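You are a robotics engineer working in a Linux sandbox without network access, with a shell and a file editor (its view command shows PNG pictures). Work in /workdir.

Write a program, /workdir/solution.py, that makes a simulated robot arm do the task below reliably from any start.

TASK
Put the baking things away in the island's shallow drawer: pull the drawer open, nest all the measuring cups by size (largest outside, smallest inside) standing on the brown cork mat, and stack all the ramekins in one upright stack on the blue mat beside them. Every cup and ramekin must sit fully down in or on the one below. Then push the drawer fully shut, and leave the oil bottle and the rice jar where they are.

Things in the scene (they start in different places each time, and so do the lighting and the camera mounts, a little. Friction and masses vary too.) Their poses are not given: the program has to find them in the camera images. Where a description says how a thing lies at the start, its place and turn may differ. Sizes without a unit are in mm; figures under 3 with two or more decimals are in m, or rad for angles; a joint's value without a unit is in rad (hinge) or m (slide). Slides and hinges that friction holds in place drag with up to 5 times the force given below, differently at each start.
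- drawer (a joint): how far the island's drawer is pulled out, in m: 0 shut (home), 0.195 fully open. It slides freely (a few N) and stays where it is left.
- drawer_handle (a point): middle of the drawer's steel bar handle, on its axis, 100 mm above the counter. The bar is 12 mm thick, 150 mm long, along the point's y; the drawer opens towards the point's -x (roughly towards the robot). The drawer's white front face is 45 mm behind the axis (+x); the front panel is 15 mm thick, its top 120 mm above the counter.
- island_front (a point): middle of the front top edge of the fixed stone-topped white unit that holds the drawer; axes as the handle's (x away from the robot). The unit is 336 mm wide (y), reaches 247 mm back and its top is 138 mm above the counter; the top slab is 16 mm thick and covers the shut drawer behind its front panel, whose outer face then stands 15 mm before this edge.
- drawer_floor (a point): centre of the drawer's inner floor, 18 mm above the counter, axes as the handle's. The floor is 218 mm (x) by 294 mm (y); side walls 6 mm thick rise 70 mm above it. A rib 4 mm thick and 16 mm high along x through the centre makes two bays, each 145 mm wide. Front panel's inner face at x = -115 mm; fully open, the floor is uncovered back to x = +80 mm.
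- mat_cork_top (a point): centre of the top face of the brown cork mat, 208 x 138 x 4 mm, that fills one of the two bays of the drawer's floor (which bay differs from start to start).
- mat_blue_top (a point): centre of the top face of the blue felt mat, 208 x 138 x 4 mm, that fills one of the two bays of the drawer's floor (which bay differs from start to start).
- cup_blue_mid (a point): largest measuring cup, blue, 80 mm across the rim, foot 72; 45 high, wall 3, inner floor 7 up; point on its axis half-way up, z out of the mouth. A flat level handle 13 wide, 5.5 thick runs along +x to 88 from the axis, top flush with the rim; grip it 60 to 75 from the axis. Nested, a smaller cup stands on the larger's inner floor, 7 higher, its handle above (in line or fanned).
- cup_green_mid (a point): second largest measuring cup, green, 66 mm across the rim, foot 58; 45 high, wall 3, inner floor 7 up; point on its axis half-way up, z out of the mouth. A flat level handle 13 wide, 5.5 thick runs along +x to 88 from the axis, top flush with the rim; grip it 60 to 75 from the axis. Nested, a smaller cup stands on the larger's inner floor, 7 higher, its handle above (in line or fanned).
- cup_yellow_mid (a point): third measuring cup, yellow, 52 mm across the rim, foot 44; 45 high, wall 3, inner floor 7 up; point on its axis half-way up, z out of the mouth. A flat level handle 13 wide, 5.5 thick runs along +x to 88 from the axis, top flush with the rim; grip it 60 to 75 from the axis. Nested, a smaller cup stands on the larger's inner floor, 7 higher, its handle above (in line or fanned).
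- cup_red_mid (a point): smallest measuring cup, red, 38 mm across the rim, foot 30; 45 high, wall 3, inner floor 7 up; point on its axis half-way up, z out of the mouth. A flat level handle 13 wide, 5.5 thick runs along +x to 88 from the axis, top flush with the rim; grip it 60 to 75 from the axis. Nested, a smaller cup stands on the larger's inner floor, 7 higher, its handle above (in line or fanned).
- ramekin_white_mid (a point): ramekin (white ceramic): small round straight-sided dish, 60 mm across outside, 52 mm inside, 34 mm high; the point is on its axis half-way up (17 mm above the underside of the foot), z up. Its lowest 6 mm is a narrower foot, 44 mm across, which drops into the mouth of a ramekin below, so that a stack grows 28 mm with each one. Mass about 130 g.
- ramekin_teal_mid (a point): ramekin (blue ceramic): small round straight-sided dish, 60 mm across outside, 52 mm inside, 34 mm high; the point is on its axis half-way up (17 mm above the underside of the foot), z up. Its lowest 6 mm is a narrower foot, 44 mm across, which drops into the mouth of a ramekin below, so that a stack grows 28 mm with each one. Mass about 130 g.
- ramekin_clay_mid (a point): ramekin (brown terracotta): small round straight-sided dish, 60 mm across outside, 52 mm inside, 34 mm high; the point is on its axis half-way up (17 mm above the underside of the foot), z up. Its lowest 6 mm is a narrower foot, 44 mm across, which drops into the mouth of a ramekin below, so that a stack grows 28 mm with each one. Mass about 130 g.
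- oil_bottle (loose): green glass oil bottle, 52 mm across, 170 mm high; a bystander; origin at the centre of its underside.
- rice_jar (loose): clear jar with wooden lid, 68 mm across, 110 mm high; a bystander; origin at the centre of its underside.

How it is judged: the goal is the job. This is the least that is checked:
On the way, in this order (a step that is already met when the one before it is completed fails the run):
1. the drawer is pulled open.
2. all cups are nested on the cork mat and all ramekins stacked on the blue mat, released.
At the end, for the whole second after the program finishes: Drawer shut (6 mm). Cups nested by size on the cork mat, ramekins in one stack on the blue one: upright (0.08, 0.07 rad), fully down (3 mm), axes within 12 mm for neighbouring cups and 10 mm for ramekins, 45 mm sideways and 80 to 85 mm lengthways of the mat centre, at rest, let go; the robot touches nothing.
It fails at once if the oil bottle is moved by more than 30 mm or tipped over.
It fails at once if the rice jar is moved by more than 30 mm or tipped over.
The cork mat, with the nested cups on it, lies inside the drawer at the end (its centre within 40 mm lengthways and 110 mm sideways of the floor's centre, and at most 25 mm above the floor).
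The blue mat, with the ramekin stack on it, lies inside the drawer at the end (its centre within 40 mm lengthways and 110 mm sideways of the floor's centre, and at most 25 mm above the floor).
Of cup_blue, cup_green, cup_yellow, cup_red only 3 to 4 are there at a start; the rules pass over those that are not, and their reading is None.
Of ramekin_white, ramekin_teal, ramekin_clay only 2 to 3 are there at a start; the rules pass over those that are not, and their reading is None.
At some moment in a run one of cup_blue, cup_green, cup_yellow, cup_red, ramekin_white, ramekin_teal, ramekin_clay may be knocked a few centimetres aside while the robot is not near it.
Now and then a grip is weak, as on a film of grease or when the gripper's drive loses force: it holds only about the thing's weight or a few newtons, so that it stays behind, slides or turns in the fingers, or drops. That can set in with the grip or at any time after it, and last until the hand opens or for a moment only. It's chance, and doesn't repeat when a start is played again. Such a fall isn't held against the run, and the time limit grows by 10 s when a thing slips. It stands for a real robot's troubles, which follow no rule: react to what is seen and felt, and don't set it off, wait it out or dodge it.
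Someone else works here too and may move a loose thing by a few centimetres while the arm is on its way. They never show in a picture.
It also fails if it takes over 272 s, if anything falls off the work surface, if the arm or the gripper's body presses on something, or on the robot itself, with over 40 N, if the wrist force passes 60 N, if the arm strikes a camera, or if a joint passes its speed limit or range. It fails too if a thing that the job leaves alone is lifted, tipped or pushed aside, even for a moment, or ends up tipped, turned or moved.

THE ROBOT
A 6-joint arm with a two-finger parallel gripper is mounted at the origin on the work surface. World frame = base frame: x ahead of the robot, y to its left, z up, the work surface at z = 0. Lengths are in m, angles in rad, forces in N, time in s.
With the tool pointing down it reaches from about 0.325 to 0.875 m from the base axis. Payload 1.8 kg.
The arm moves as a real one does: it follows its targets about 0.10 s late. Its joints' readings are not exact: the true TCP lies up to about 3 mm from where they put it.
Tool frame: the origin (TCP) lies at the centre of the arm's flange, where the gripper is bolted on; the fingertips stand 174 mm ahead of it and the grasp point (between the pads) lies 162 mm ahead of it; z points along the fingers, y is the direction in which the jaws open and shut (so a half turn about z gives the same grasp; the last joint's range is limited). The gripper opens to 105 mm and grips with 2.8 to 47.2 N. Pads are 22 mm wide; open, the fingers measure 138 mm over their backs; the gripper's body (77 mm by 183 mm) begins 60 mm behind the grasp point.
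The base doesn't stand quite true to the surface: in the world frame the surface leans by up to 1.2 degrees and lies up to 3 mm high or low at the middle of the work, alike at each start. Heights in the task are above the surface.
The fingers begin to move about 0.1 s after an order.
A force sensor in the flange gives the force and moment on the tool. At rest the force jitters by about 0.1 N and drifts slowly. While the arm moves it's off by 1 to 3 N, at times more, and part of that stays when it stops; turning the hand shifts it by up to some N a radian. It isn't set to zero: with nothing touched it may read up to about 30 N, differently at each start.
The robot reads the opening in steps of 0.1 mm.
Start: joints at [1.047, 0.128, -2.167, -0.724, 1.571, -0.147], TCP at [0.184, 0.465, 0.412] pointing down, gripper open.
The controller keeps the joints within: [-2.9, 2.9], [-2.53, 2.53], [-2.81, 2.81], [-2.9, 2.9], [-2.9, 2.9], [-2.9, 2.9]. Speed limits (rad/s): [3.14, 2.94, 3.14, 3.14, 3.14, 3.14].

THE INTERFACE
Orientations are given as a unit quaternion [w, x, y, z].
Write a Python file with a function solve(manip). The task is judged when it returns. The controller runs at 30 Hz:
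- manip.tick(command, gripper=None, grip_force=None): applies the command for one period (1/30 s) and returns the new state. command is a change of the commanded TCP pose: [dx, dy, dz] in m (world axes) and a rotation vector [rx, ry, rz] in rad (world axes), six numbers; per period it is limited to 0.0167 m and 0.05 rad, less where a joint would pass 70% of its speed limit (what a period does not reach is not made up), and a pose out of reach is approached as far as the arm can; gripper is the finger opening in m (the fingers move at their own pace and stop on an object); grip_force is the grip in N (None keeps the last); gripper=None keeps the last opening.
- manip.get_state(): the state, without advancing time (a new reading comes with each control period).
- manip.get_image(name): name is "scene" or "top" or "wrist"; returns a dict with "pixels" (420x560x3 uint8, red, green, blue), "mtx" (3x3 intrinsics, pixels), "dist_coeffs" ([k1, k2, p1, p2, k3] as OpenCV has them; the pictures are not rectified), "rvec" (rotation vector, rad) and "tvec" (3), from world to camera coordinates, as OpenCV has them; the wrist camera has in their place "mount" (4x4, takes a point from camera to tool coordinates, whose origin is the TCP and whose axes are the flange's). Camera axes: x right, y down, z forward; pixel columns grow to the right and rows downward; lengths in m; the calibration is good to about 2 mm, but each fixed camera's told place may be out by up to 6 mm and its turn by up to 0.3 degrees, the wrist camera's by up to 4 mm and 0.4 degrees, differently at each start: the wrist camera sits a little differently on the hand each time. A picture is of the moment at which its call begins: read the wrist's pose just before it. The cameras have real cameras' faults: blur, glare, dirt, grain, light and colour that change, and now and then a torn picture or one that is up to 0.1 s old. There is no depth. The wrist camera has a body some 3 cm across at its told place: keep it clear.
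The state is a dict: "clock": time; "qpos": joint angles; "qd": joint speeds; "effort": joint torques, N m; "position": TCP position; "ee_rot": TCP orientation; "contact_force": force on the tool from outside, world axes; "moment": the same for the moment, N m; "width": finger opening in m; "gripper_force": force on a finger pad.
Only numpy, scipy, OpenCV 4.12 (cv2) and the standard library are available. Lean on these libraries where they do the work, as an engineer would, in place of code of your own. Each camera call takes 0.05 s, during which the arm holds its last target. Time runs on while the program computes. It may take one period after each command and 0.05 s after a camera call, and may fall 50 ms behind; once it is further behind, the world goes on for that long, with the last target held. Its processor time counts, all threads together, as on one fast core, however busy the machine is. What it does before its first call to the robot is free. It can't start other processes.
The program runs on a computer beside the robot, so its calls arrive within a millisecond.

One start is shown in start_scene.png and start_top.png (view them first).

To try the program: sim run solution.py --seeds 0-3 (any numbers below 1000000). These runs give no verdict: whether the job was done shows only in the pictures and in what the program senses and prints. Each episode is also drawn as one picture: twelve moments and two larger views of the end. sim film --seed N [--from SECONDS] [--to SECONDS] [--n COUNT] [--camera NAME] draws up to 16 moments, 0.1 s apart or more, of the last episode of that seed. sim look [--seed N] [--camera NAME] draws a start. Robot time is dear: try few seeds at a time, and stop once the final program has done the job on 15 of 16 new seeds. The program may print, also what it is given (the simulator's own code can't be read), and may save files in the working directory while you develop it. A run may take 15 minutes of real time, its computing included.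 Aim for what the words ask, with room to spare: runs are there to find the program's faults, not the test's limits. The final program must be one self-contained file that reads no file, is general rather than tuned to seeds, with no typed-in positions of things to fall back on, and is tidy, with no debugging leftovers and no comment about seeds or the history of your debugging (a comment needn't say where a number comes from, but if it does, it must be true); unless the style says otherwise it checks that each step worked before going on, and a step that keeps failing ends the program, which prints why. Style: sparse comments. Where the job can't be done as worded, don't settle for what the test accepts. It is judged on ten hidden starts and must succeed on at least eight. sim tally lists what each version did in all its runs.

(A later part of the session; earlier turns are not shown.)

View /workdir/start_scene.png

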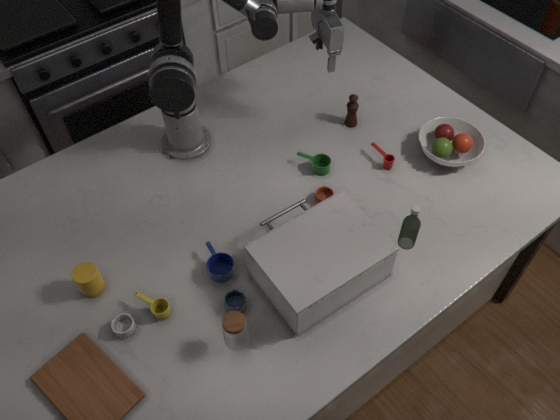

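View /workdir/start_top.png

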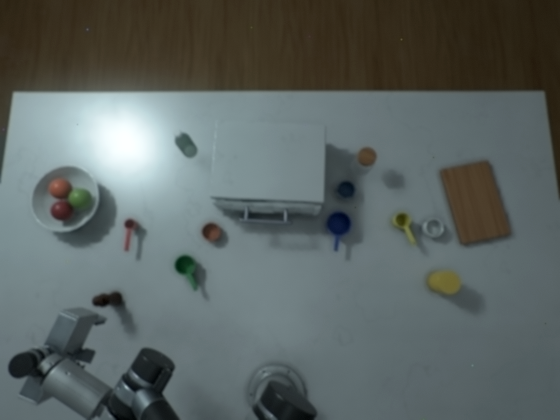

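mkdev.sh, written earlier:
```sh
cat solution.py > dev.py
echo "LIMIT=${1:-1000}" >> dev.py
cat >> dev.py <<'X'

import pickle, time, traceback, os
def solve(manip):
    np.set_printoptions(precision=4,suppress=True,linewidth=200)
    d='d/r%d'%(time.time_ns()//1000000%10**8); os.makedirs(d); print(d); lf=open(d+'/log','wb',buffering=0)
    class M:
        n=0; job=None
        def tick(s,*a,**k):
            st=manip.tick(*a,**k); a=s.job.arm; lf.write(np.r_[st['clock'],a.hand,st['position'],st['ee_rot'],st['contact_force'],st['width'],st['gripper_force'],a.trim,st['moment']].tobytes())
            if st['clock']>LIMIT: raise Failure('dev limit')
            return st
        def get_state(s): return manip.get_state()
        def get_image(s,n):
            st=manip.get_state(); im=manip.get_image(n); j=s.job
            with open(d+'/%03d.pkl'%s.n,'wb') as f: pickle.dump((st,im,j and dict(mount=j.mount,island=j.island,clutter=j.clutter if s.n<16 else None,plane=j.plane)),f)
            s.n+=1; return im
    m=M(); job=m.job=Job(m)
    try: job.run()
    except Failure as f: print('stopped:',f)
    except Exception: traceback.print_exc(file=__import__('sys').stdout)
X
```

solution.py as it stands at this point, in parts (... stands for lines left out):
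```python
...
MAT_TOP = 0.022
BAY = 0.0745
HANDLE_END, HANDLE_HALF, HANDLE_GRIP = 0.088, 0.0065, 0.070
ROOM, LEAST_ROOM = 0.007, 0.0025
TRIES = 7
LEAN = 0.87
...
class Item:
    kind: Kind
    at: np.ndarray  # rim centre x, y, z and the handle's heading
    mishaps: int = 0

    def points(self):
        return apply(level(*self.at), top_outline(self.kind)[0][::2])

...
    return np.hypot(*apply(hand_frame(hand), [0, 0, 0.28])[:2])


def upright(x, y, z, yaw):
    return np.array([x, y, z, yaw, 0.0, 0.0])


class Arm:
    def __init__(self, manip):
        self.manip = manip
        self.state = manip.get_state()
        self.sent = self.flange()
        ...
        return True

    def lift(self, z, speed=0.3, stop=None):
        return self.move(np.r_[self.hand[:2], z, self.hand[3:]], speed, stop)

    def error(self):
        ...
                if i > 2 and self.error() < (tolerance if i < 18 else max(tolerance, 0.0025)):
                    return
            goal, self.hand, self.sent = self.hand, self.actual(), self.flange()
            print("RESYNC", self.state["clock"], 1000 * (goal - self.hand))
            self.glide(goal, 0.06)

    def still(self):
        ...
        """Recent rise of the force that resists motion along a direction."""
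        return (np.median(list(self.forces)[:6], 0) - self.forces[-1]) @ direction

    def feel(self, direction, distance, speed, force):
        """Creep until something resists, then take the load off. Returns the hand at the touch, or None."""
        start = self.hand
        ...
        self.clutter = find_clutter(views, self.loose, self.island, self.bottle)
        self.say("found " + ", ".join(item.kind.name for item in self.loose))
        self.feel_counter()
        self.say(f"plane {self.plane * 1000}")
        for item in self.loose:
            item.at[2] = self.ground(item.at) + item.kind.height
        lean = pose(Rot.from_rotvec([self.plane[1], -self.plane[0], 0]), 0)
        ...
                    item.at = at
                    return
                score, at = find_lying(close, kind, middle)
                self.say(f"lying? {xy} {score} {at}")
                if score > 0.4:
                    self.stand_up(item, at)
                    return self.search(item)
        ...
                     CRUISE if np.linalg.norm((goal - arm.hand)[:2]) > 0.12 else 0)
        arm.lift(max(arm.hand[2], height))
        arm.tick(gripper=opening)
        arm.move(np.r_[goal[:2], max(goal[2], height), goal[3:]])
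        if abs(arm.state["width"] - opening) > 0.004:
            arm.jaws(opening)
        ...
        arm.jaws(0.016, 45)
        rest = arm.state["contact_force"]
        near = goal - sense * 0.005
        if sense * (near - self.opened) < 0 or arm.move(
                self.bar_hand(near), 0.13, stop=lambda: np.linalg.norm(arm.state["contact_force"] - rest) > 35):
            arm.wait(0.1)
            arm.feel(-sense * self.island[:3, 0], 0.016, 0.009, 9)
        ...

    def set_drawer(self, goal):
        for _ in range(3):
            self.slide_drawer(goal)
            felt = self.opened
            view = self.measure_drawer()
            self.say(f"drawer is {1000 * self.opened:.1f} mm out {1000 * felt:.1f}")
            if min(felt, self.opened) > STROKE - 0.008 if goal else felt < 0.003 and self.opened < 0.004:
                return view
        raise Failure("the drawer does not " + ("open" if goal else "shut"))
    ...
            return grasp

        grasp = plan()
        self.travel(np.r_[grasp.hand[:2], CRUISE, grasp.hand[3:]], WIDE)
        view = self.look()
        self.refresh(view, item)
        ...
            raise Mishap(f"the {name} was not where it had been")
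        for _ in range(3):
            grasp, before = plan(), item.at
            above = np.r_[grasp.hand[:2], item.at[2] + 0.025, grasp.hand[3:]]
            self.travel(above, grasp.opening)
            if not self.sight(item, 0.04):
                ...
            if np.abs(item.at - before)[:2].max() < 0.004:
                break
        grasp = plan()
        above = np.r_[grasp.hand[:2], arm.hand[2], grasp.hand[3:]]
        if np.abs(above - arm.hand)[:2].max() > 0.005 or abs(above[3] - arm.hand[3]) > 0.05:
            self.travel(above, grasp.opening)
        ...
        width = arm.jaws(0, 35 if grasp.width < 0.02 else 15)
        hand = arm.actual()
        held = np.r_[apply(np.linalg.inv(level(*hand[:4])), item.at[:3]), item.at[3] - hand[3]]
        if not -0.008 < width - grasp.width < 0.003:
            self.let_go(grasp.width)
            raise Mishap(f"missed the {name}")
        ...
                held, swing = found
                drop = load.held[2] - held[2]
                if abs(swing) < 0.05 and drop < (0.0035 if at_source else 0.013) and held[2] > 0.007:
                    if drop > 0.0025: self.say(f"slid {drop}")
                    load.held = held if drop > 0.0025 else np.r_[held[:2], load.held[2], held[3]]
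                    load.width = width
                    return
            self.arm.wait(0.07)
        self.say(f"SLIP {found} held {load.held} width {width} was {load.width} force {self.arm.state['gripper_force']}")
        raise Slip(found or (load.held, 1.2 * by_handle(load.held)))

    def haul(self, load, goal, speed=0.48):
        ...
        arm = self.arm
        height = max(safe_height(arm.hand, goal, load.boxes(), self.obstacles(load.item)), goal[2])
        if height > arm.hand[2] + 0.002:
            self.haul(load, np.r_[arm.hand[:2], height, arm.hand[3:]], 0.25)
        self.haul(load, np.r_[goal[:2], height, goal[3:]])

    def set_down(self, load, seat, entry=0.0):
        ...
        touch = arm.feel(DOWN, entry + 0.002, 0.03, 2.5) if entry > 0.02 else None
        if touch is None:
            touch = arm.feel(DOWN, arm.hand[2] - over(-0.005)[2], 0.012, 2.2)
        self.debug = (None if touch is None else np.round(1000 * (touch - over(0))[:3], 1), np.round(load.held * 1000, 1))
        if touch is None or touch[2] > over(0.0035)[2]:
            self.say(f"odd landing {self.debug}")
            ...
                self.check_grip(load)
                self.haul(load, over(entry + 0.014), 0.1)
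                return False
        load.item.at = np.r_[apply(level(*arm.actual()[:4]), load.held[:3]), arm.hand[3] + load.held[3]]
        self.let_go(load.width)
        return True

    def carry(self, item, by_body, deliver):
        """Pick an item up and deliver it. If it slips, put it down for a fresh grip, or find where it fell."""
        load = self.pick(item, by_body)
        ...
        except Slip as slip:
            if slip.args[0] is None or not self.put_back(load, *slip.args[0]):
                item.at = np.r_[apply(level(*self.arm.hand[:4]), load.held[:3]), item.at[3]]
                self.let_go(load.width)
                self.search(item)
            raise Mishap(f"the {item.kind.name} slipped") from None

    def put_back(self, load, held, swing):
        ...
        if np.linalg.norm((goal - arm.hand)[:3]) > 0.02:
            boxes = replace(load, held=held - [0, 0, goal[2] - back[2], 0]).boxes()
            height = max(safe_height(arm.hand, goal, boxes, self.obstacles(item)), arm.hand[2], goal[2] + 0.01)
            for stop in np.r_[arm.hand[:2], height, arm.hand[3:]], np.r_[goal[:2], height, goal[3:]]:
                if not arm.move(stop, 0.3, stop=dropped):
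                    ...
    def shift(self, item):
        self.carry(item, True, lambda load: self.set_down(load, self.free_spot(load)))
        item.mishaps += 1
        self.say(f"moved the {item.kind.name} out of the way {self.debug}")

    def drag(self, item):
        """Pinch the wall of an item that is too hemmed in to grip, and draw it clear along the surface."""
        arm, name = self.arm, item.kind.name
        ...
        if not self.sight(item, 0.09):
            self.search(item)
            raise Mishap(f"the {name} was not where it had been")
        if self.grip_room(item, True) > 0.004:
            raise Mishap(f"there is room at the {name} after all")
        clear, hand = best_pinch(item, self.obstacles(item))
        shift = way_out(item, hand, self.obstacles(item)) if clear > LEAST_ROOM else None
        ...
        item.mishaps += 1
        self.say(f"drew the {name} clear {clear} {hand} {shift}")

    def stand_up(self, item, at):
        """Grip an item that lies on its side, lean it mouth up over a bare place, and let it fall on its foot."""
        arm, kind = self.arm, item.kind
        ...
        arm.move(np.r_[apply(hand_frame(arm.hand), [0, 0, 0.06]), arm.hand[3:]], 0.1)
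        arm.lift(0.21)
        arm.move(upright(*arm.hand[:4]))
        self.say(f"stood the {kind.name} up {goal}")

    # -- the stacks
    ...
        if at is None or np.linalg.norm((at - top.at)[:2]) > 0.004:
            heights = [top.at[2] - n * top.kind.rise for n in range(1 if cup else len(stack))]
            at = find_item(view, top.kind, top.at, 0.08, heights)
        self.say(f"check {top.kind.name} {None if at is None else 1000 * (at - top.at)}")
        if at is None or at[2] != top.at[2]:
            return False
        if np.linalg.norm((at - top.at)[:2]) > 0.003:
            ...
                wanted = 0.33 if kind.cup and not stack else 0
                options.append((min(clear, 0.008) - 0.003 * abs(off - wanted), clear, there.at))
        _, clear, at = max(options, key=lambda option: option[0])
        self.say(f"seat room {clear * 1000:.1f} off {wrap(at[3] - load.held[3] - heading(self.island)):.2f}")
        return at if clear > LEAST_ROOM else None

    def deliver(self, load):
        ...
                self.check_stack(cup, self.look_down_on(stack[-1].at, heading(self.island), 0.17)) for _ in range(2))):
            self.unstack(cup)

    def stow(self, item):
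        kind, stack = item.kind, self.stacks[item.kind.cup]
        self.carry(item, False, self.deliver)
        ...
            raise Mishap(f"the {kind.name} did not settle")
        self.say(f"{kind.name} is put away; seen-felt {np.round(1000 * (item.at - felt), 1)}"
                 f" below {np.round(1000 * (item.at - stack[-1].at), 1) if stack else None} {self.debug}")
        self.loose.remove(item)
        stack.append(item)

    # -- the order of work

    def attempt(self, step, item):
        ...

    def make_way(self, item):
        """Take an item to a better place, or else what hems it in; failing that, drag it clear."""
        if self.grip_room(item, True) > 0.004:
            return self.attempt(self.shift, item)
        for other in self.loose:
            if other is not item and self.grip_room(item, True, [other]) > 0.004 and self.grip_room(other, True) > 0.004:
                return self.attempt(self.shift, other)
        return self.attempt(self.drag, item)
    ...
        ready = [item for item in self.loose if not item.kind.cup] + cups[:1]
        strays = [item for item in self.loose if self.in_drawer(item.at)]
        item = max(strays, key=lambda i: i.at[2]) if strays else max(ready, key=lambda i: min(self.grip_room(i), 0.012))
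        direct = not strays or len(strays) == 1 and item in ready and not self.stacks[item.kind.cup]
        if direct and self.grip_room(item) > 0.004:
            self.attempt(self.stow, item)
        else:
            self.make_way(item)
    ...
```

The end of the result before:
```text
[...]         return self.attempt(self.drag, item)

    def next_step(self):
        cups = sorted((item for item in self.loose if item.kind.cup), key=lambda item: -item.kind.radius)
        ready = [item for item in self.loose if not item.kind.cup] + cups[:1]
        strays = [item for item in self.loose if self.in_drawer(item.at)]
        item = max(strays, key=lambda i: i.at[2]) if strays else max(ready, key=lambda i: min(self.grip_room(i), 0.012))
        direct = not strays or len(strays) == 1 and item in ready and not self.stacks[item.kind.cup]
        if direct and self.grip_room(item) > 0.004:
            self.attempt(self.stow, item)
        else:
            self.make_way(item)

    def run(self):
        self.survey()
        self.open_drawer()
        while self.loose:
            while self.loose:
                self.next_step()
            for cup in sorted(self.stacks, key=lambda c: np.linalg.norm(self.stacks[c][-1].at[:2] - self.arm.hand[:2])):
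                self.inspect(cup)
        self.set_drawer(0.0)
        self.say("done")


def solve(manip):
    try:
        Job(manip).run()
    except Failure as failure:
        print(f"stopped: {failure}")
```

```bash
cd /workdir && cat t14.py shots.py mkdev.sh inj_drop.py; for d in r21741195 r21741386 r21741278; do ls d/$d | tail -3; done
```

```bash
cd /workdir && cat ld.py; ls -t /tmp/bash_jobs.*/ | head -5; grep -l "cannot get at" /tmp/bash_jobs.*/*/stdout | tail -3
```

```text
from ld import *
import solution,sys
def mk(d):
    r=Run(d); V=[r.view(i) for i in range(1,12)]
    j=Job.__new__(Job); j.island=find_island(V); j.bottle=find_bottle(V); j.loose=list(find_items(V,j.bottle).values()); j.clutter=find_clutter(V,j.loose,j.island,j.bottle); j.opened=0; j.stacks={True:[],False:[]}; j.plane=np.zeros(3); j.island[2,3]=0
    return r,V,j
import pickle,sys,cv2,numpy as np
from ld import Run; o=Run(sys.argv[1]).o; t0,t1=float(sys.argv[2]),float(sys.argv[3]); st=int(sys.argv[4]) if len(sys.argv)>4 else 1
ims=[]
for i,(s,sh) in enumerate(o['shots']):
    if t0<=s['clock']<=t1:
        im=sh['pixels'][:,:,::-1].copy(); cv2.putText(im,'%d t=%.1f w=%.1f z=%.0f'%(i,s['clock'],s['width']*1000,s['position'][2]*1000-174),(5,412),0,.6,(0,255,255),2); ims.append(im)
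ims=ims[::st][:12]
while len(ims)%3: ims.append(0*ims[0])
cv2.imwrite(sys.argv[5] if len(sys.argv)>5 else 'pics/m.png',np.vstack([np.hstack(ims[i:i+3]) for i in range(0,len(ims),3)]))
cat solution.py > dev.py
echo "LIMIT=${1:-1000}" >> dev.py
cat >> dev.py <<'X'

import pickle, time, traceback, os
def solve(manip):
    np.set_printoptions(precision=4,suppress=True,linewidth=200)
    d='d/r%d'%(time.time_ns()//1000000%10**8); os.makedirs(d); print(d); lf=open(d+'/log','wb',buffering=0)
    class M:
        n=0; job=None
        def tick(s,*a,**k):
            st=manip.tick(*a,**k); a=s.job.arm; lf.write(np.r_[st['clock'],a.hand,st['position'],st['ee_rot'],st['contact_force'],st['width'],st['gripper_force'],np.zeros(6),st['moment']].tobytes())
            if st['clock']>LIMIT: raise Failure('dev limit')
            return st
        def get_state(s): return manip.get_state()
        def get_image(s,n):
            st=manip.get_state(); im=manip.get_image(n); j=s.job
            with open(d+'/%03d.pkl'%s.n,'wb') as f: pickle.dump((st,im,j and dict(mount=j.mount,island=j.island,clutter=j.clutter if s.n<16 else None,plane=j.plane)),f)
            s.n+=1; return im
    m=M(); job=m.job=Job(m)
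    try: job.run()
    except Failure as f: print('stopped:',f)
    except Exception: traceback.print_exc(file=__import__('sys').stdout)
X

import random
_haul=Job.haul; _done=set(); _rng=random.Random()
def haul(self,load,goal,speed=0.48):
    k=load.item.kind; a=self.arm
    if self.opened>.1 and k not in _done and len(_done)<3 and np.linalg.norm((goal-a.hand)[:2])>.1 and _rng.random()<.45:
        _done.add(k); u=_rng.uniform(.35,.95); st=a.hand.copy()
        def stop():
            if np.linalg.norm((a.hand-st)[:2])>u*np.linalg.norm((goal-st)[:2]): return True
        a.move(goal,speed,stop=stop); a.jaws(load.width+.006); a.wait(.15); a.jaws(0); self.say('INJECTED %s %s'%(k.name,apply(np.linalg.inv(self.drawer()),apply(level(*a.hand[:4]),load.held[:3]))-[FLOOR_X,0,0])); self.check_grip(load)
    return _haul(self,load,goal,speed)
Job.haul=haul
043.pkl
044.pkl
log
046.pkl
047.pkl
log
053.pkl
054.pkl
log
```

```text
import pickle,glob,time
from solution import *
np.set_printoptions(precision=1,suppress=True,linewidth=170)
def fl(s): return pose(Rot.from_quat(s['ee_rot'],scalar_first=True),s['position'])
class Run:
    def __init__(s,f):
        A=[pickle.load(open(g,'rb')) for g in sorted(glob.glob(f+'/*.pkl'))]; s.o=dict(A[-1][2],shots=[a[:2] for a in A],clutter=next((a[2]['clutter'] for a in A[1:] if a[2]['clutter'] is not None),None)); s.L=np.fromfile(f+'/log').reshape(-1,28); sh=s.o['shots'][0][1]
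        if s.o['mount'] is None: s.o['mount']=true_mount([a[1] for a in A[1:12]],cv2.initUndistortRectifyMap(sh['mtx'],sh['dist_coeffs'],None,sh['mtx'],(560,420),cv2.CV_32FC1))
        s.maps=cv2.initUndistortRectifyMap(sh['mtx'],sh['dist_coeffs'],None,sh['mtx'],(560,420),cv2.CV_32FC1)
    def view(s,i,hand=False):
        st,sh=s.o['shots'][i]; return View(sh,s.maps,hand_pose(np.zeros(6)) if hand else fl(st),s.o['mount'],st['width'])
    def tip(s,i): return apply(fl(s.o['shots'][i][0]),[0,0,TIP])
def crop(v,T,ol,size=400,txt=''):
    uv=v.project(apply(T,ol[0])); c=(uv.max(0)+uv.min(0))/2; k=size/(np.ptp(uv,axis=0).max()*1.35)
    A=np.array([[k,0,size/2-k*c[0]],[0,k,size/2-k*c[1]]])
    im=cv2.warpAffine(np.uint8(np.clip(v.rgb**.7*230,0,255)),A,(size,size),flags=cv2.INTER_CUBIC)[...,::-1].copy()
    for u in uv@A[:,:2].T+A[:,2]: cv2.circle(im,tuple(np.int32(u+.5)),1,(0,255,0),-1)
    cv2.putText(im,txt,(3,14),0,.5,(0,0,255),1); return im
def sheet(ims,n=4,f='pics/m.png'):
    ims=list(ims)
    while len(ims)%n: ims.append(0*ims[0])
    cv2.imwrite(f,np.vstack([np.hstack(ims[i:i+n]) for i in range(0,len(ims),n)]))

def trace(r,t0,t1,step=1):
    L=r.L[(r.L[:,0]>=t0)&(r.L[:,0]<=t1)]; f0=L[0,14:17]
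    for l in L[::step]:
        tip=apply(pose(Rot.from_quat(l[10:14],scalar_first=True),l[7:10]),[0,0,TIP])
        print('%.2f'%l[0],l[1:4]*1000,'err',(tip-l[1:4])*1000,'F',l[14:17]-f0,'w %.1f %.1f'%(l[17]*1000,l[18]),'trim',l[19:22]*1000)
6c11e1a4c035
```

```bash
cd /workdir && cat > t20.py <<'X'
import pickle,glob,cv2,numpy as np
rows=[]
for d in ('r21741195','r21741386','r21741278'):
    fs=sorted(glob.glob('d/%s/*.pkl'%d))[-3:]
    rows.append(np.hstack([pickle.load(open(f,'rb'))[1]['pixels'][:,:,::-1] for f in fs]))
cv2.imwrite('pics/m.png',np.vstack(rows))
X
python3 t20.py
```

View /workdir/pics/m.png

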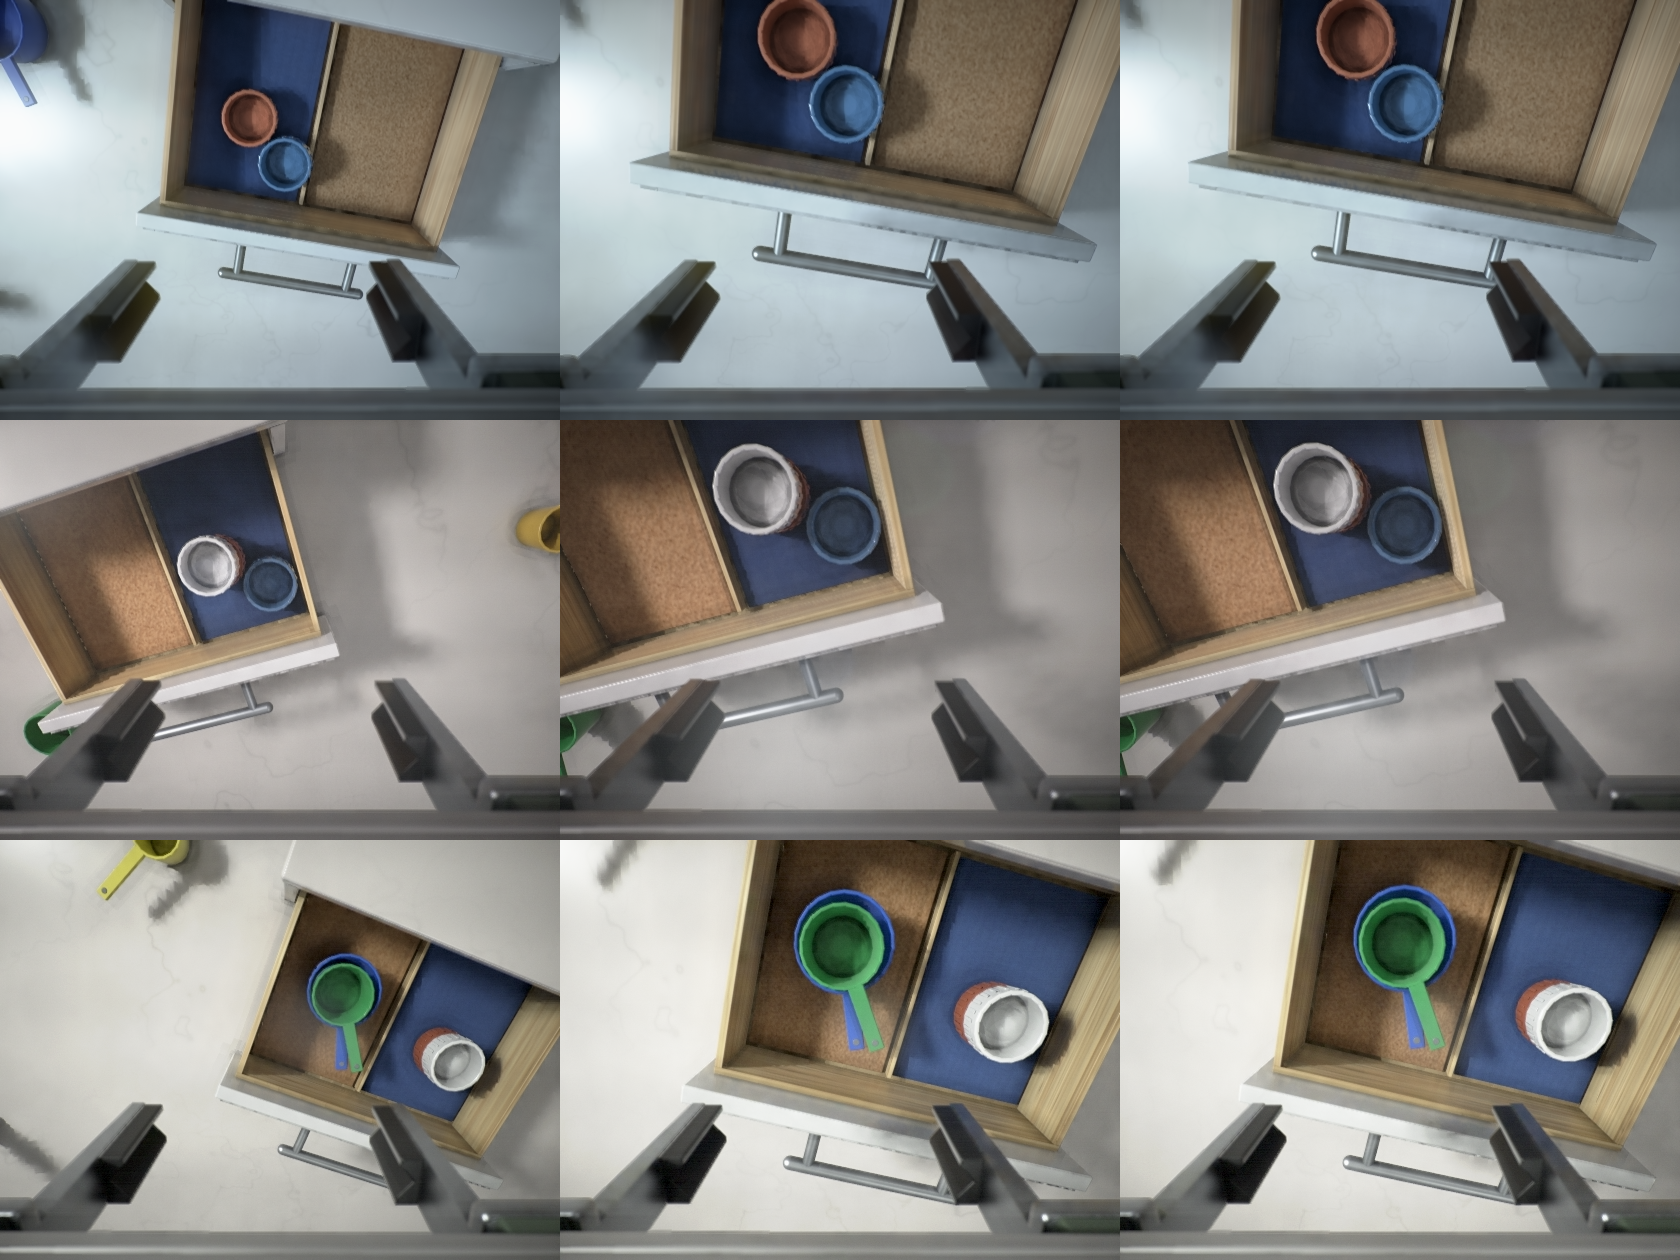

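```bash
cd /workdir && f=$(grep -rl "r21741571" /tmp/bash_jobs.* 2>/dev/null | head -1); echo $f; grep -A60 r21741571 $f | cut -c1-170 | head -70; cat ed.py
```

```text

s=open('solution.py').read()
def rep(a,b):
    global s
    assert s.count(a)>=1,a
    s=s.replace(a,b)
def between(a,b,new):
    global s
    i=s.index(a); j=s.index(b,i) if b else len(s)
    s=s[:i]+new+s[j:]
def save(): open('solution.py','w').write(s)
```

```bash
cd /workdir && python3 - <<'X'
from ld import *
r=Run('d/r21741571')
for i,(s,sh) in enumerate(r.o['shots']):
    if i>14: print(i,round(s['clock'],1),r.tip(i)*1000,round(s['width']*1000,1))
X
```

```text
15 49.4 [471.    9.4 240.2] 104.9
16 51.8 [ 463.8 -515.9  192.5] 104.9
17 52.8 [ 464.6 -517.9   59.5] 78.0
18 55.0 [ 466.9 -517.8   27.3] 60.5
19 55.8 [ 464.9 -515.1  117. ] 60.5
20 58.2 [559.9 -79.7 118.4] 1.3
21 60.1 [508.1 -66.1 281.2] 104.9
22 61.3 [485.4 -24.4 190.7] 104.9
23 61.5 [484.4 -24.2 189.9] 104.9
24 69.1 [564.6 -69.6 191.1] 104.9
25 70.3 [563.8 -69.   81.4] 70.0
26 72.9 [565.5 -70.6  49.6] 60.4
27 73.2 [563.7 -70.1  55.9] 60.4
28 74.0 [591.6  66.8  66. ] 60.4
29 74.3 [592.4  71.8  51.8] 60.4
30 78.0 [511.1  82.3 125.3] 104.9
31 80.3 [ 621.9 -278.4  190.7] 104.9
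32 81.3 [ 624.7 -281.    60.4] 78.0
33 83.6 [ 625.9 -281.5   27.7] 58.9
34 84.8 [ 622.8 -279.7  180.1] 58.9
35 86.2 [ 601.6 -153.7  181. ] 1.2
36 88.4 [ 553.5 -131.4  281.4] 104.9
37 89.6 [626.2 -16.8 186.7] 104.9
38 90.5 [632.1 -15.5  87.1] 70.0
39 91.2 [624.9 -19.4  82.5] 78.0
40 94.6 [624.9 -19.9 191.7] 104.9
41 95.6 [625.8 -20.7  81.6] 78.0
42 98.9 [624.9 -23.  192.2] 104.9
43 99.9 [625.6 -25.2  81.5] 78.0
44 103.8 [623.  -22.5 191.6] 104.9
45 104.8 [625.9 -22.9  81.7] 78.0
46 108.1 [624.8 -26.3 192.2] 104.9
47 109.0 [626.5 -26.6  81.6] 78.0
48 111.5 [625.6 -24.3  48.6] 61.7
49 112.0 [626.7 -24.5 116.9] 61.7
50 113.1 [ 630.4 -265.4  117.4] 61.7
51 114.1 [ 630.7 -271.1   24.6] 61.7
52 117.3 [ 628.6 -269.9  191.3] 104.9
53 118.5 [ 631.7 -267.6   59.7] 78.0
54 120.7 [ 633.8 -268.1   28. ] 60.5
55 122.0 [ 630.7 -266.3  180.1] 60.5
56 122.9 [586.8 -63.3 182.7] 60.5
57 123.1 [585.4 -58.7 181.3] 60.5
58 123.9 [588.8  71.2  86.7] 60.5
59 124.1 [593.8  73.7  87.4] 60.5
60 128.2 [512.6  81.8 131.6] 104.9
61 129.8 [452.5 296.  191. ] 104.9
62 130.8 [454.  296.7  68.4] 34.0
63 132.8 [456.  294.6  48.1] 12.6
64 133.8 [455.7 294.4 170.5] 12.6
65 135.4 [552.2 -96.8 170.1] 12.6
66 136.6 [554.4 -97.7  67.1] 12.6
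67 139.8 [541.2 -93.4 128.9] 104.9
68 141.4 [ 420.1 -280.   189.4] 104.9
69 142.3 [ 419.2 -281.7   72.4] 34.0
70 144.3 [ 420.  -282.9   50.2] 12.6
71 145.4 [ 418.5 -281.6  181. ] 12.6
72 146.2 [ 535.2 -208.   181.2] 12.6
73 146.3 [ 539.  -204.4  181.2] 12.6
74 147.2 [555.4 -51.7 141.7] 12.6
75 147.6 [554.6 -48.  118.7] 12.6
76 151.6 [546.3 -36.5 128.1] 104.9
77 153.8 [ 461.6 -371.   191.5] 104.9
78 154.7 [ 462.4 -373.9   70. ] 34.0
79 156.7 [ 462.2 -374.8   49.7] 12.6
80 157.7 [ 460.8 -373.4  180.8] 12.6
81 158.6 [ 538.8 -206.   181.2] 12.6
82 158.8 [ 540.7 -203.4  182.1] 12.6
83 159.7 [552.7 -98.8 141.6] 12.6
84 160.0 [554.4 -96.  128.3] 12.6
85 164.1 [540.  -91.4 130.2] 104.9
86 167.0 [490.6 463.4 191.6] 104.9
87 168.0 [491.5 466.1  71.7] 34.0
88 170.0 [490.6 465.3  46.8] 12.6
89 171.1 [489.9 464.7 181.6] 12.6
90 172.8 [537.7  58.5 181.3] 12.6
91 172.9 [537.2  58.1 180.9] 12.6
92 173.7 [547.1 -44.1 133.7] 12.6
93 173.9 [552.3 -48.4 132.6] 12.6
94 178.1 [546.4 -33.2 137.8] 104.9
95 179.3 [535.6 -62.4 170.3] 104.9
96 181.0 [511.9  81.8 171.7] 104.9
97 193.6 [579.3  11.  241.9] 104.9
```

```bash
cd /workdir && python3 shots.py d/r21741571 88 112 1; python3 - <<'X'
from ld import *
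r=Run('d/r21741571'); trace(r,91.8,94,5)
X
```

View /workdir/pics/m.png

```text
91.83 [624.8 -19.9  80.3] err [ 0.4 -0.2  3.2] F [0. 0. 0.] w 78.0 0.0 trim [0. 0. 0.]
91.99 [624.8 -19.9  72.7] err [ 2.5 -0.5 11.5] F [-0.8 -0.2  0.5] w 78.0 0.0 trim [0. 0. 0.]
92.16 [624.8 -19.9  60.7] err [ 1.9 -0.4 11.2] F [-0.  -0.3 -0.2] w 78.0 0.0 trim [0. 0. 0.]
92.33 [624.8 -19.9  48.2] err [ 0.1 -0.1  7.2] F [-0.4 -0.5  0.8] w 78.0 0.0 trim [0. 0. 0.]
92.49 [624.8 -19.9  39.5] err [-0.7 -0.   3.8] F [-0.1 -0.3  0.5] w 78.0 0.0 trim [0. 0. 0.]
92.66 [624.8 -19.9  36.5] err [-1.1  0.1  0.5] F [-0.7 -0.6  0.2] w 78.0 0.0 trim [0. 0. 0.]
92.83 [624.8 -19.9  36.4] err [-1.   0.  -0.1] F [-1.  -0.4  0.5] w 78.0 0.0 trim [0. 0. 0.]
92.99 [624.8 -19.9  36.4] err [-0.9  0.  -0. ] F [-0.7 -0.1  0.5] w 75.8 0.0 trim [0. 0. 0.]
93.16 [624.8 -19.9  36.4] err [-0.9  0.1 -0.1] F [-0.6 -0.4 -0.2] w 64.2 14.9 trim [0. 0. 0.]
93.33 [624.8 -19.9  36.4] err [-0.9  0.1 -0. ] F [-0.4 -0.2  0.3] w 68.2 0.0 trim [0. 0. 0.]
93.49 [624.8 -19.9  45.4] err [-0.1 -0.  -8.4] F [-0.7 -0.1  0.2] w 70.0 0.0 trim [0. 0. 0.]
93.66 [624.8 -19.9  69.8] err [ -0.5   0.  -17.6] F [-0.5  0.4  0. ] w 70.0 0.0 trim [0. 0. 0.]
93.83 [624.8 -19.9  72.4] err [ 2.6 -0.4  2.1] F [-0.   0.1  0.6] w 70.0 0.0 trim [0. 0. 0.]
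93.99 [624.8 -19.9  99.3] err [ -1.7   0.2 -23.1] F [ 0.3 -0.9 -2.1] w 93.8 0.0 trim [0. 0. 0.]
```

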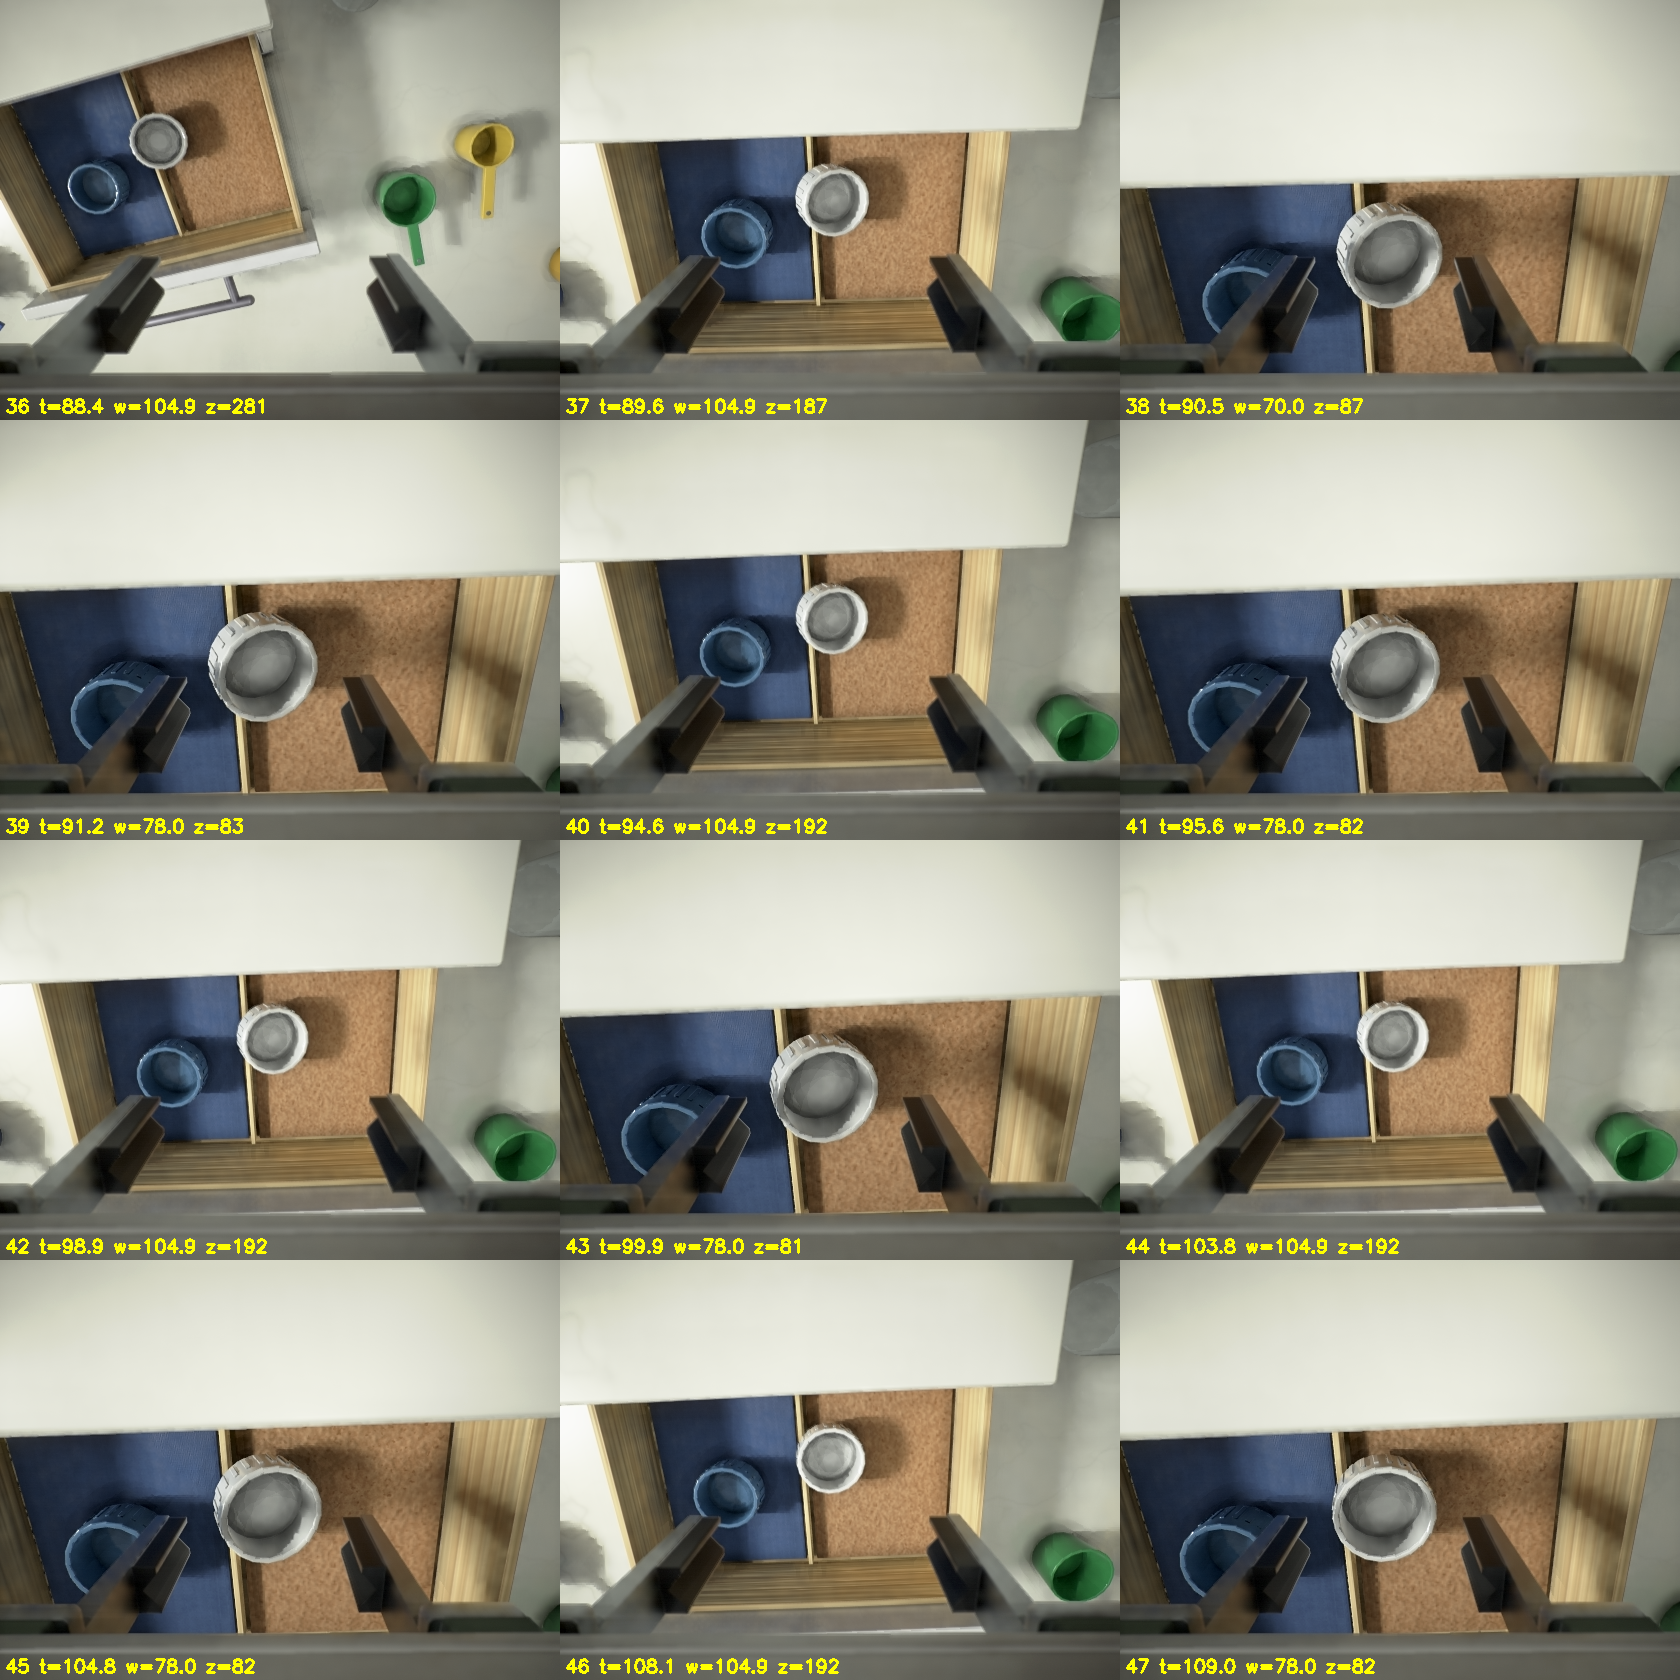

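```bash
cd /workdir && cp solution.py v_debug.py && cat > e.py <<'X'
exec(open('ed.py').read())
rep('''        if not -0.008 < width - grasp.width < 0.003:''','''        if not -0.008 < width - grasp.width < (0.008 if by_body else 0.003):''')
between('''    def drag(self, item):''','''    def stand_up(''','''    def escape(self, item, hand):
        """Waypoints for a pinched item: up out of the drawer to a bare place, or else along the surface."""
        if self.in_drawer(item.at) and apply(np.linalg.inv(self.island), item.points())[:, 0].max() < 0.055:
            for spot, around in self.bare_spots(item):
                there = Item(item.kind, np.r_[spot + [0, 0, item.kind.height], item.at[3]])
                goal = turnable(hand + np.r_[(there.at - item.at)[:3], 0, 0, 0])
                if (goal is not None and spacing(there, around) > 0.03 and not self.in_drawer_path(there, 0.025)
                        and room(goal, hand_boxes(PINCH), around) > 0.012):
                    return [(at_height(hand, 0.23), 0.12), (at_height(goal, 0.23), 0.3),
                            (at_height(goal, goal[2] + 0.014), 0.2)]
        shift = way_out(item, hand, self.obstacles(item))
        return [] if shift is None else [(hand + np.r_[shift[:2], 0.002, 0, 0, 0], 0.05)]

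    def drag(self, item):
        """Pinch the wall of an item that is too hemmed in to grip, and take it clear."""
        arm, name = self.arm, item.kind.name
        self.refresh(self.look_down_on(item.at, np.arctan2(item.at[1], item.at[0]), CRUISE), item)
        if not self.sight(item, 0.09):
            self.search(item)
            raise Mishap(f"the {name} was not where it had been")
        if self.grip_room(item, True) > SNUG:
            raise Mishap(f"there is room at the {name} after all")
        clear, hand = best_pinch(item, self.obstacles(item))
        route = self.escape(item, hand) if clear > LEAST_ROOM else []
        if not route:
            if self.opened < STROKE / 2 or self.in_drawer(item.at):
                raise Failure(f"cannot get at the {name}")
            item.mishaps += 2
            self.say(f"the open drawer is in the way of the {name}")
            self.set_drawer(0.0)
            return self.open_drawer()
        self.travel(at_height(hand, hand[2] + 0.022), PINCH)
        arm.settle()
        if arm.feel(DOWN, 0.022, 0.014, 3) is not None:
            arm.lift(hand[2] + 0.04, 0.1)
            raise Mishap(f"the fingers met something beside the {name}")
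        lifted = len(route) > 1
        arm.jaws(0, 30 if lifted else 6)
        rest = arm.state["contact_force"]
        for goal, speed in route:
            if not arm.move(goal, speed, stop=lambda: arm.strain(rest) > 12 or arm.state["width"] < 0.001):
                break
        else:
            if lifted:
                arm.feel(DOWN, 0.02, 0.012, 2.2)
        item.at = item.at + np.r_[(arm.hand - hand)[:2], 0, 0]
        arm.jaws(PINCH)
        arm.lift(arm.hand[2] + 0.04, 0.1)
        if lifted:
            arm.lift(max(arm.hand[2], CRUISE))
            self.search(item)
        item.mishaps += 1
        self.say(f"took the {name} clear")

''')
rep('''def upright(x, y, z, yaw):
    return np.array([x, y, z, yaw, 0.0, 0.0])
''','''def upright(x, y, z, yaw):
    return np.array([x, y, z, yaw, 0.0, 0.0])


def at_height(hand, z):
    return np.r_[hand[:2], z, hand[3:]]
''')
rep("ROOM, LEAST_ROOM = 0.007, 0.0025","ROOM, SNUG, LEAST_ROOM = 0.007, 0.004, 0.0025")
rep('''    def feel(self, direction''','''    def strain(self, rest):
        return np.linalg.norm(self.state["contact_force"] - rest)

    def feel(self, direction''')
rep('''        if sense * (near - self.opened) < 0 or arm.move(
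                self.bar_hand(near), 0.13, stop=lambda: np.linalg.norm(arm.state["contact_force"] - rest) > 35):''',
'''        if sense * (near - self.opened) < 0 or arm.move(self.bar_hand(near), 0.13, lambda: arm.strain(rest) > 35):''')
rep("np.r_[self.hand[:2], z, self.hand[3:]]","at_height(self.hand, z)")
rep("np.r_[goal[:2], max(goal[2], height), goal[3:]]","at_height(goal, max(goal[2], height))")
rep("np.r_[grasp.hand[:2], CRUISE, grasp.hand[3:]]","at_height(grasp.hand, CRUISE)")
rep("np.r_[grasp.hand[:2], item.at[2] + 0.025, grasp.hand[3:]]","at_height(grasp.hand, item.at[2] + 0.025)")
rep("np.r_[grasp.hand[:2], arm.hand[2], grasp.hand[3:]]","at_height(grasp.hand, arm.hand[2])")
rep("np.r_[arm.hand[:2], height, arm.hand[3:]]","at_height(arm.hand, height)")
rep("np.r_[goal[:2], height, goal[3:]]","at_height(goal, height)")
rep('''        for stop in np.r_[hand[:2], 0.21, hand[3:]], upright(*goal[:2], 0.21, goal[3]), np.r_[goal[:2], 0.21, goal[3:]], \\
                goal + [0, 0, 0.012, 0, 0, 0]:
''','''        for stop in (at_height(hand, 0.21), upright(*goal[:2], 0.21, goal[3]), at_height(goal, 0.21),
                     at_height(goal, goal[2] + 0.012)):
''')
between('''    def stow(self, item):''','''    # -- the order of work''','''    def on_stack(self, item):
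        """Whether the item's axis is as near that of its stack's top as a seated item's can be."""
        kind, top = item.kind, self.stacks[item.kind.cup][-1]
        play = top.kind.radius - kind.radius - kind.wall if kind.cup else 0.004
        return np.linalg.norm((item.at - top.at)[:2]) < min(play + 0.003, 0.011)

    def confirm(self, item, yaw):
        """Count an item as put away if a close picture shows it level at its place on the stack."""
        stack = self.stacks[item.kind.cup]
        view = self.look_down_on(item.at, yaw, max(item.at[2] + 0.045, 0.125))
        if not self.sight(item, 0.012, view) or stack and not self.on_stack(item):
            self.search(item)
            raise Mishap(f"the {item.kind.name} did not settle")
        self.loose.remove(item)
        stack.append(item)
        self.say(f"the {item.kind.name} is put away")

    def stow(self, item):
        self.carry(item, False, self.deliver)
        self.confirm(item, self.arm.hand[3])

    def adopt(self, item):
        """Take over an item that fell into its place."""
        item.at[2] = self.stacks[item.kind.cup][-1].at[2] + item.kind.rise
        self.confirm(item, heading(self.island))

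''')
rep('''        direct = not strays or len(strays) == 1 and item in ready and not self.stacks[item.kind.cup]
        if direct and self.grip_room(item) > 0.004:
''','''        stack = self.stacks[item.kind.cup]
        direct = not strays or len(strays) == 1 and item in ready and not stack
        if item.fell and item in ready and stack and self.on_stack(item):
            self.attempt(self.adopt, item)
        elif direct and self.grip_room(item) > SNUG:
''')
rep('''    mishaps: int = 0
''','''    mishaps: int = 0
    fell: bool = False
''')
rep('''                self.let_go(load.width)
                self.search(item)
            raise Mishap(f"the {item.kind.name} slipped")''','''                self.let_go(load.width)
                self.search(item)
                item.fell = True
            raise Mishap(f"the {item.kind.name} slipped")''')
rep('''        item.at[2] = self.stacks[item.kind.cup][-1].at[2] + item.kind.rise
''','''        item.fell = False
        item.at[2] = self.stacks[item.kind.cup][-1].at[2] + item.kind.rise
''')
rep('''        self.loose.remove(item)
        stack.append(item)
''','''        item.fell = False
        self.loose.remove(item)
        stack.append(item)
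''')
rep('''        if self.grip_room(item, True) > 0.004:
            return self.attempt''','''        if self.grip_room(item, True) > SNUG:
            return self.attempt''')
rep('''            if other is not item and self.grip_room(item, True, [other]) > 0.004 and self.grip_room(other, True) > 0.004:''',
'''            if other is not item and min(self.grip_room(item, True, [other]), self.grip_room(other, True)) > SNUG:''')
# debug output
rep('''            print("RESYNC", self.state["clock"], 1000 * (goal - self.hand))\n''','')
rep('''        self.say(f"plane {self.plane * 1000}")\n''','')
rep('''                self.say(f"lying? {xy} {score} {at}")\n''','')
rep(''' mm out {1000 * felt:.1f}")''',''' mm out")''')
rep('''f"drawer is {''','''f"the drawer is {''')
rep('''                    if drop > 0.0025: self.say(f"slid {drop}")\n''','')
between('''        self.say(f"SLIP {found}''','''        raise Slip(found or''','')
between('''        self.debug = (None''','''        load.item.at = np.r_[apply(level(*arm.actual()''','''        if entry and (touch is None or touch[2] > over(0.0035)[2]):
            self.say(f"the {load.item.kind.name} did not land at the right height")
            self.check_grip(load)
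            self.haul(load, over(entry + 0.014), 0.1)
            return False
''')
rep(''' out of the way {self.debug}")''',''' out of the way")''')
rep(''' up {goal}")''',''' up")''')
between('''        self.say(f"check {top''','''        if at is None or at[2] != top''','')
between('''        self.say(f"seat room''','''        return at if clear > LEAST''','')
rep('''            self.slide_drawer(goal)
            felt''','''            self.slide_drawer(goal)
            felt''')
rep('''            if min(felt, self.opened) > STROKE - 0.008 if goal else felt < 0.003 and self.opened < 0.004:''',
'''            if (min(felt, self.opened) > STROKE - 0.008) if goal else (felt < 0.003 and self.opened < 0.004):''')
save()
X
python3 e.py; awk 'length>120{print FILENAME": "FNR": "$0}' solution.py; grep -n "debug\|print" solution.py; python3 -m pyflakes solution.py 2>&1 | head
```

```text
solution.py: 367:         base = moved(level(0, 0, -kind.rise, -held[3]), [part[circle(1)[0][:, 0] > 0.6] for part in circle(kind.radius)])
solution.py: 417:         x, _ = fit_edges([view], outline, lambda x: level(x[0], x[1], near[2], x[2]), at[[0, 1, 3]], [0.003, 0.003, 0.1])
solution.py: 435:                 for rings in (((0, 0.022), (0, 0.025)), ((0.11, 0.025), (0.12, 0.025)), ((0.168, 0.012), (0.168, 0.014))))
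solution.py: 517:     slim = [(c, 0.17, 0.028) for c, _, _ in slim if all(np.linalg.norm(c - o) > r + 0.01 for o, _, r in jars + bowls if r > 0.032)]
solution.py: 794:             if all(gap(s) > min(gap(0 * s), 0.005) and room(hand + np.r_[s, 0, 0, 0], hand_boxes(PINCH), obstacles) > 0.002
solution.py: 964:             return self.look_down_on(xy * np.clip(np.hypot(*xy), 0.43, 0.9) / np.hypot(*xy), np.arctan2(xy[1], xy[0]), height)
solution.py: 1028:             view = self.look_down_on(apply(self.drawer(), [0.03 + 0.45 * self.opened, 0, 0]), heading(self.island), 0.24)
818:        print(f"{self.arm.state['clock']:6.1f} s  {text}")
1532:        print(f"stopped: {failure}")
solution.py:1420:9: local variable 'arm' is assigned to but never used
```

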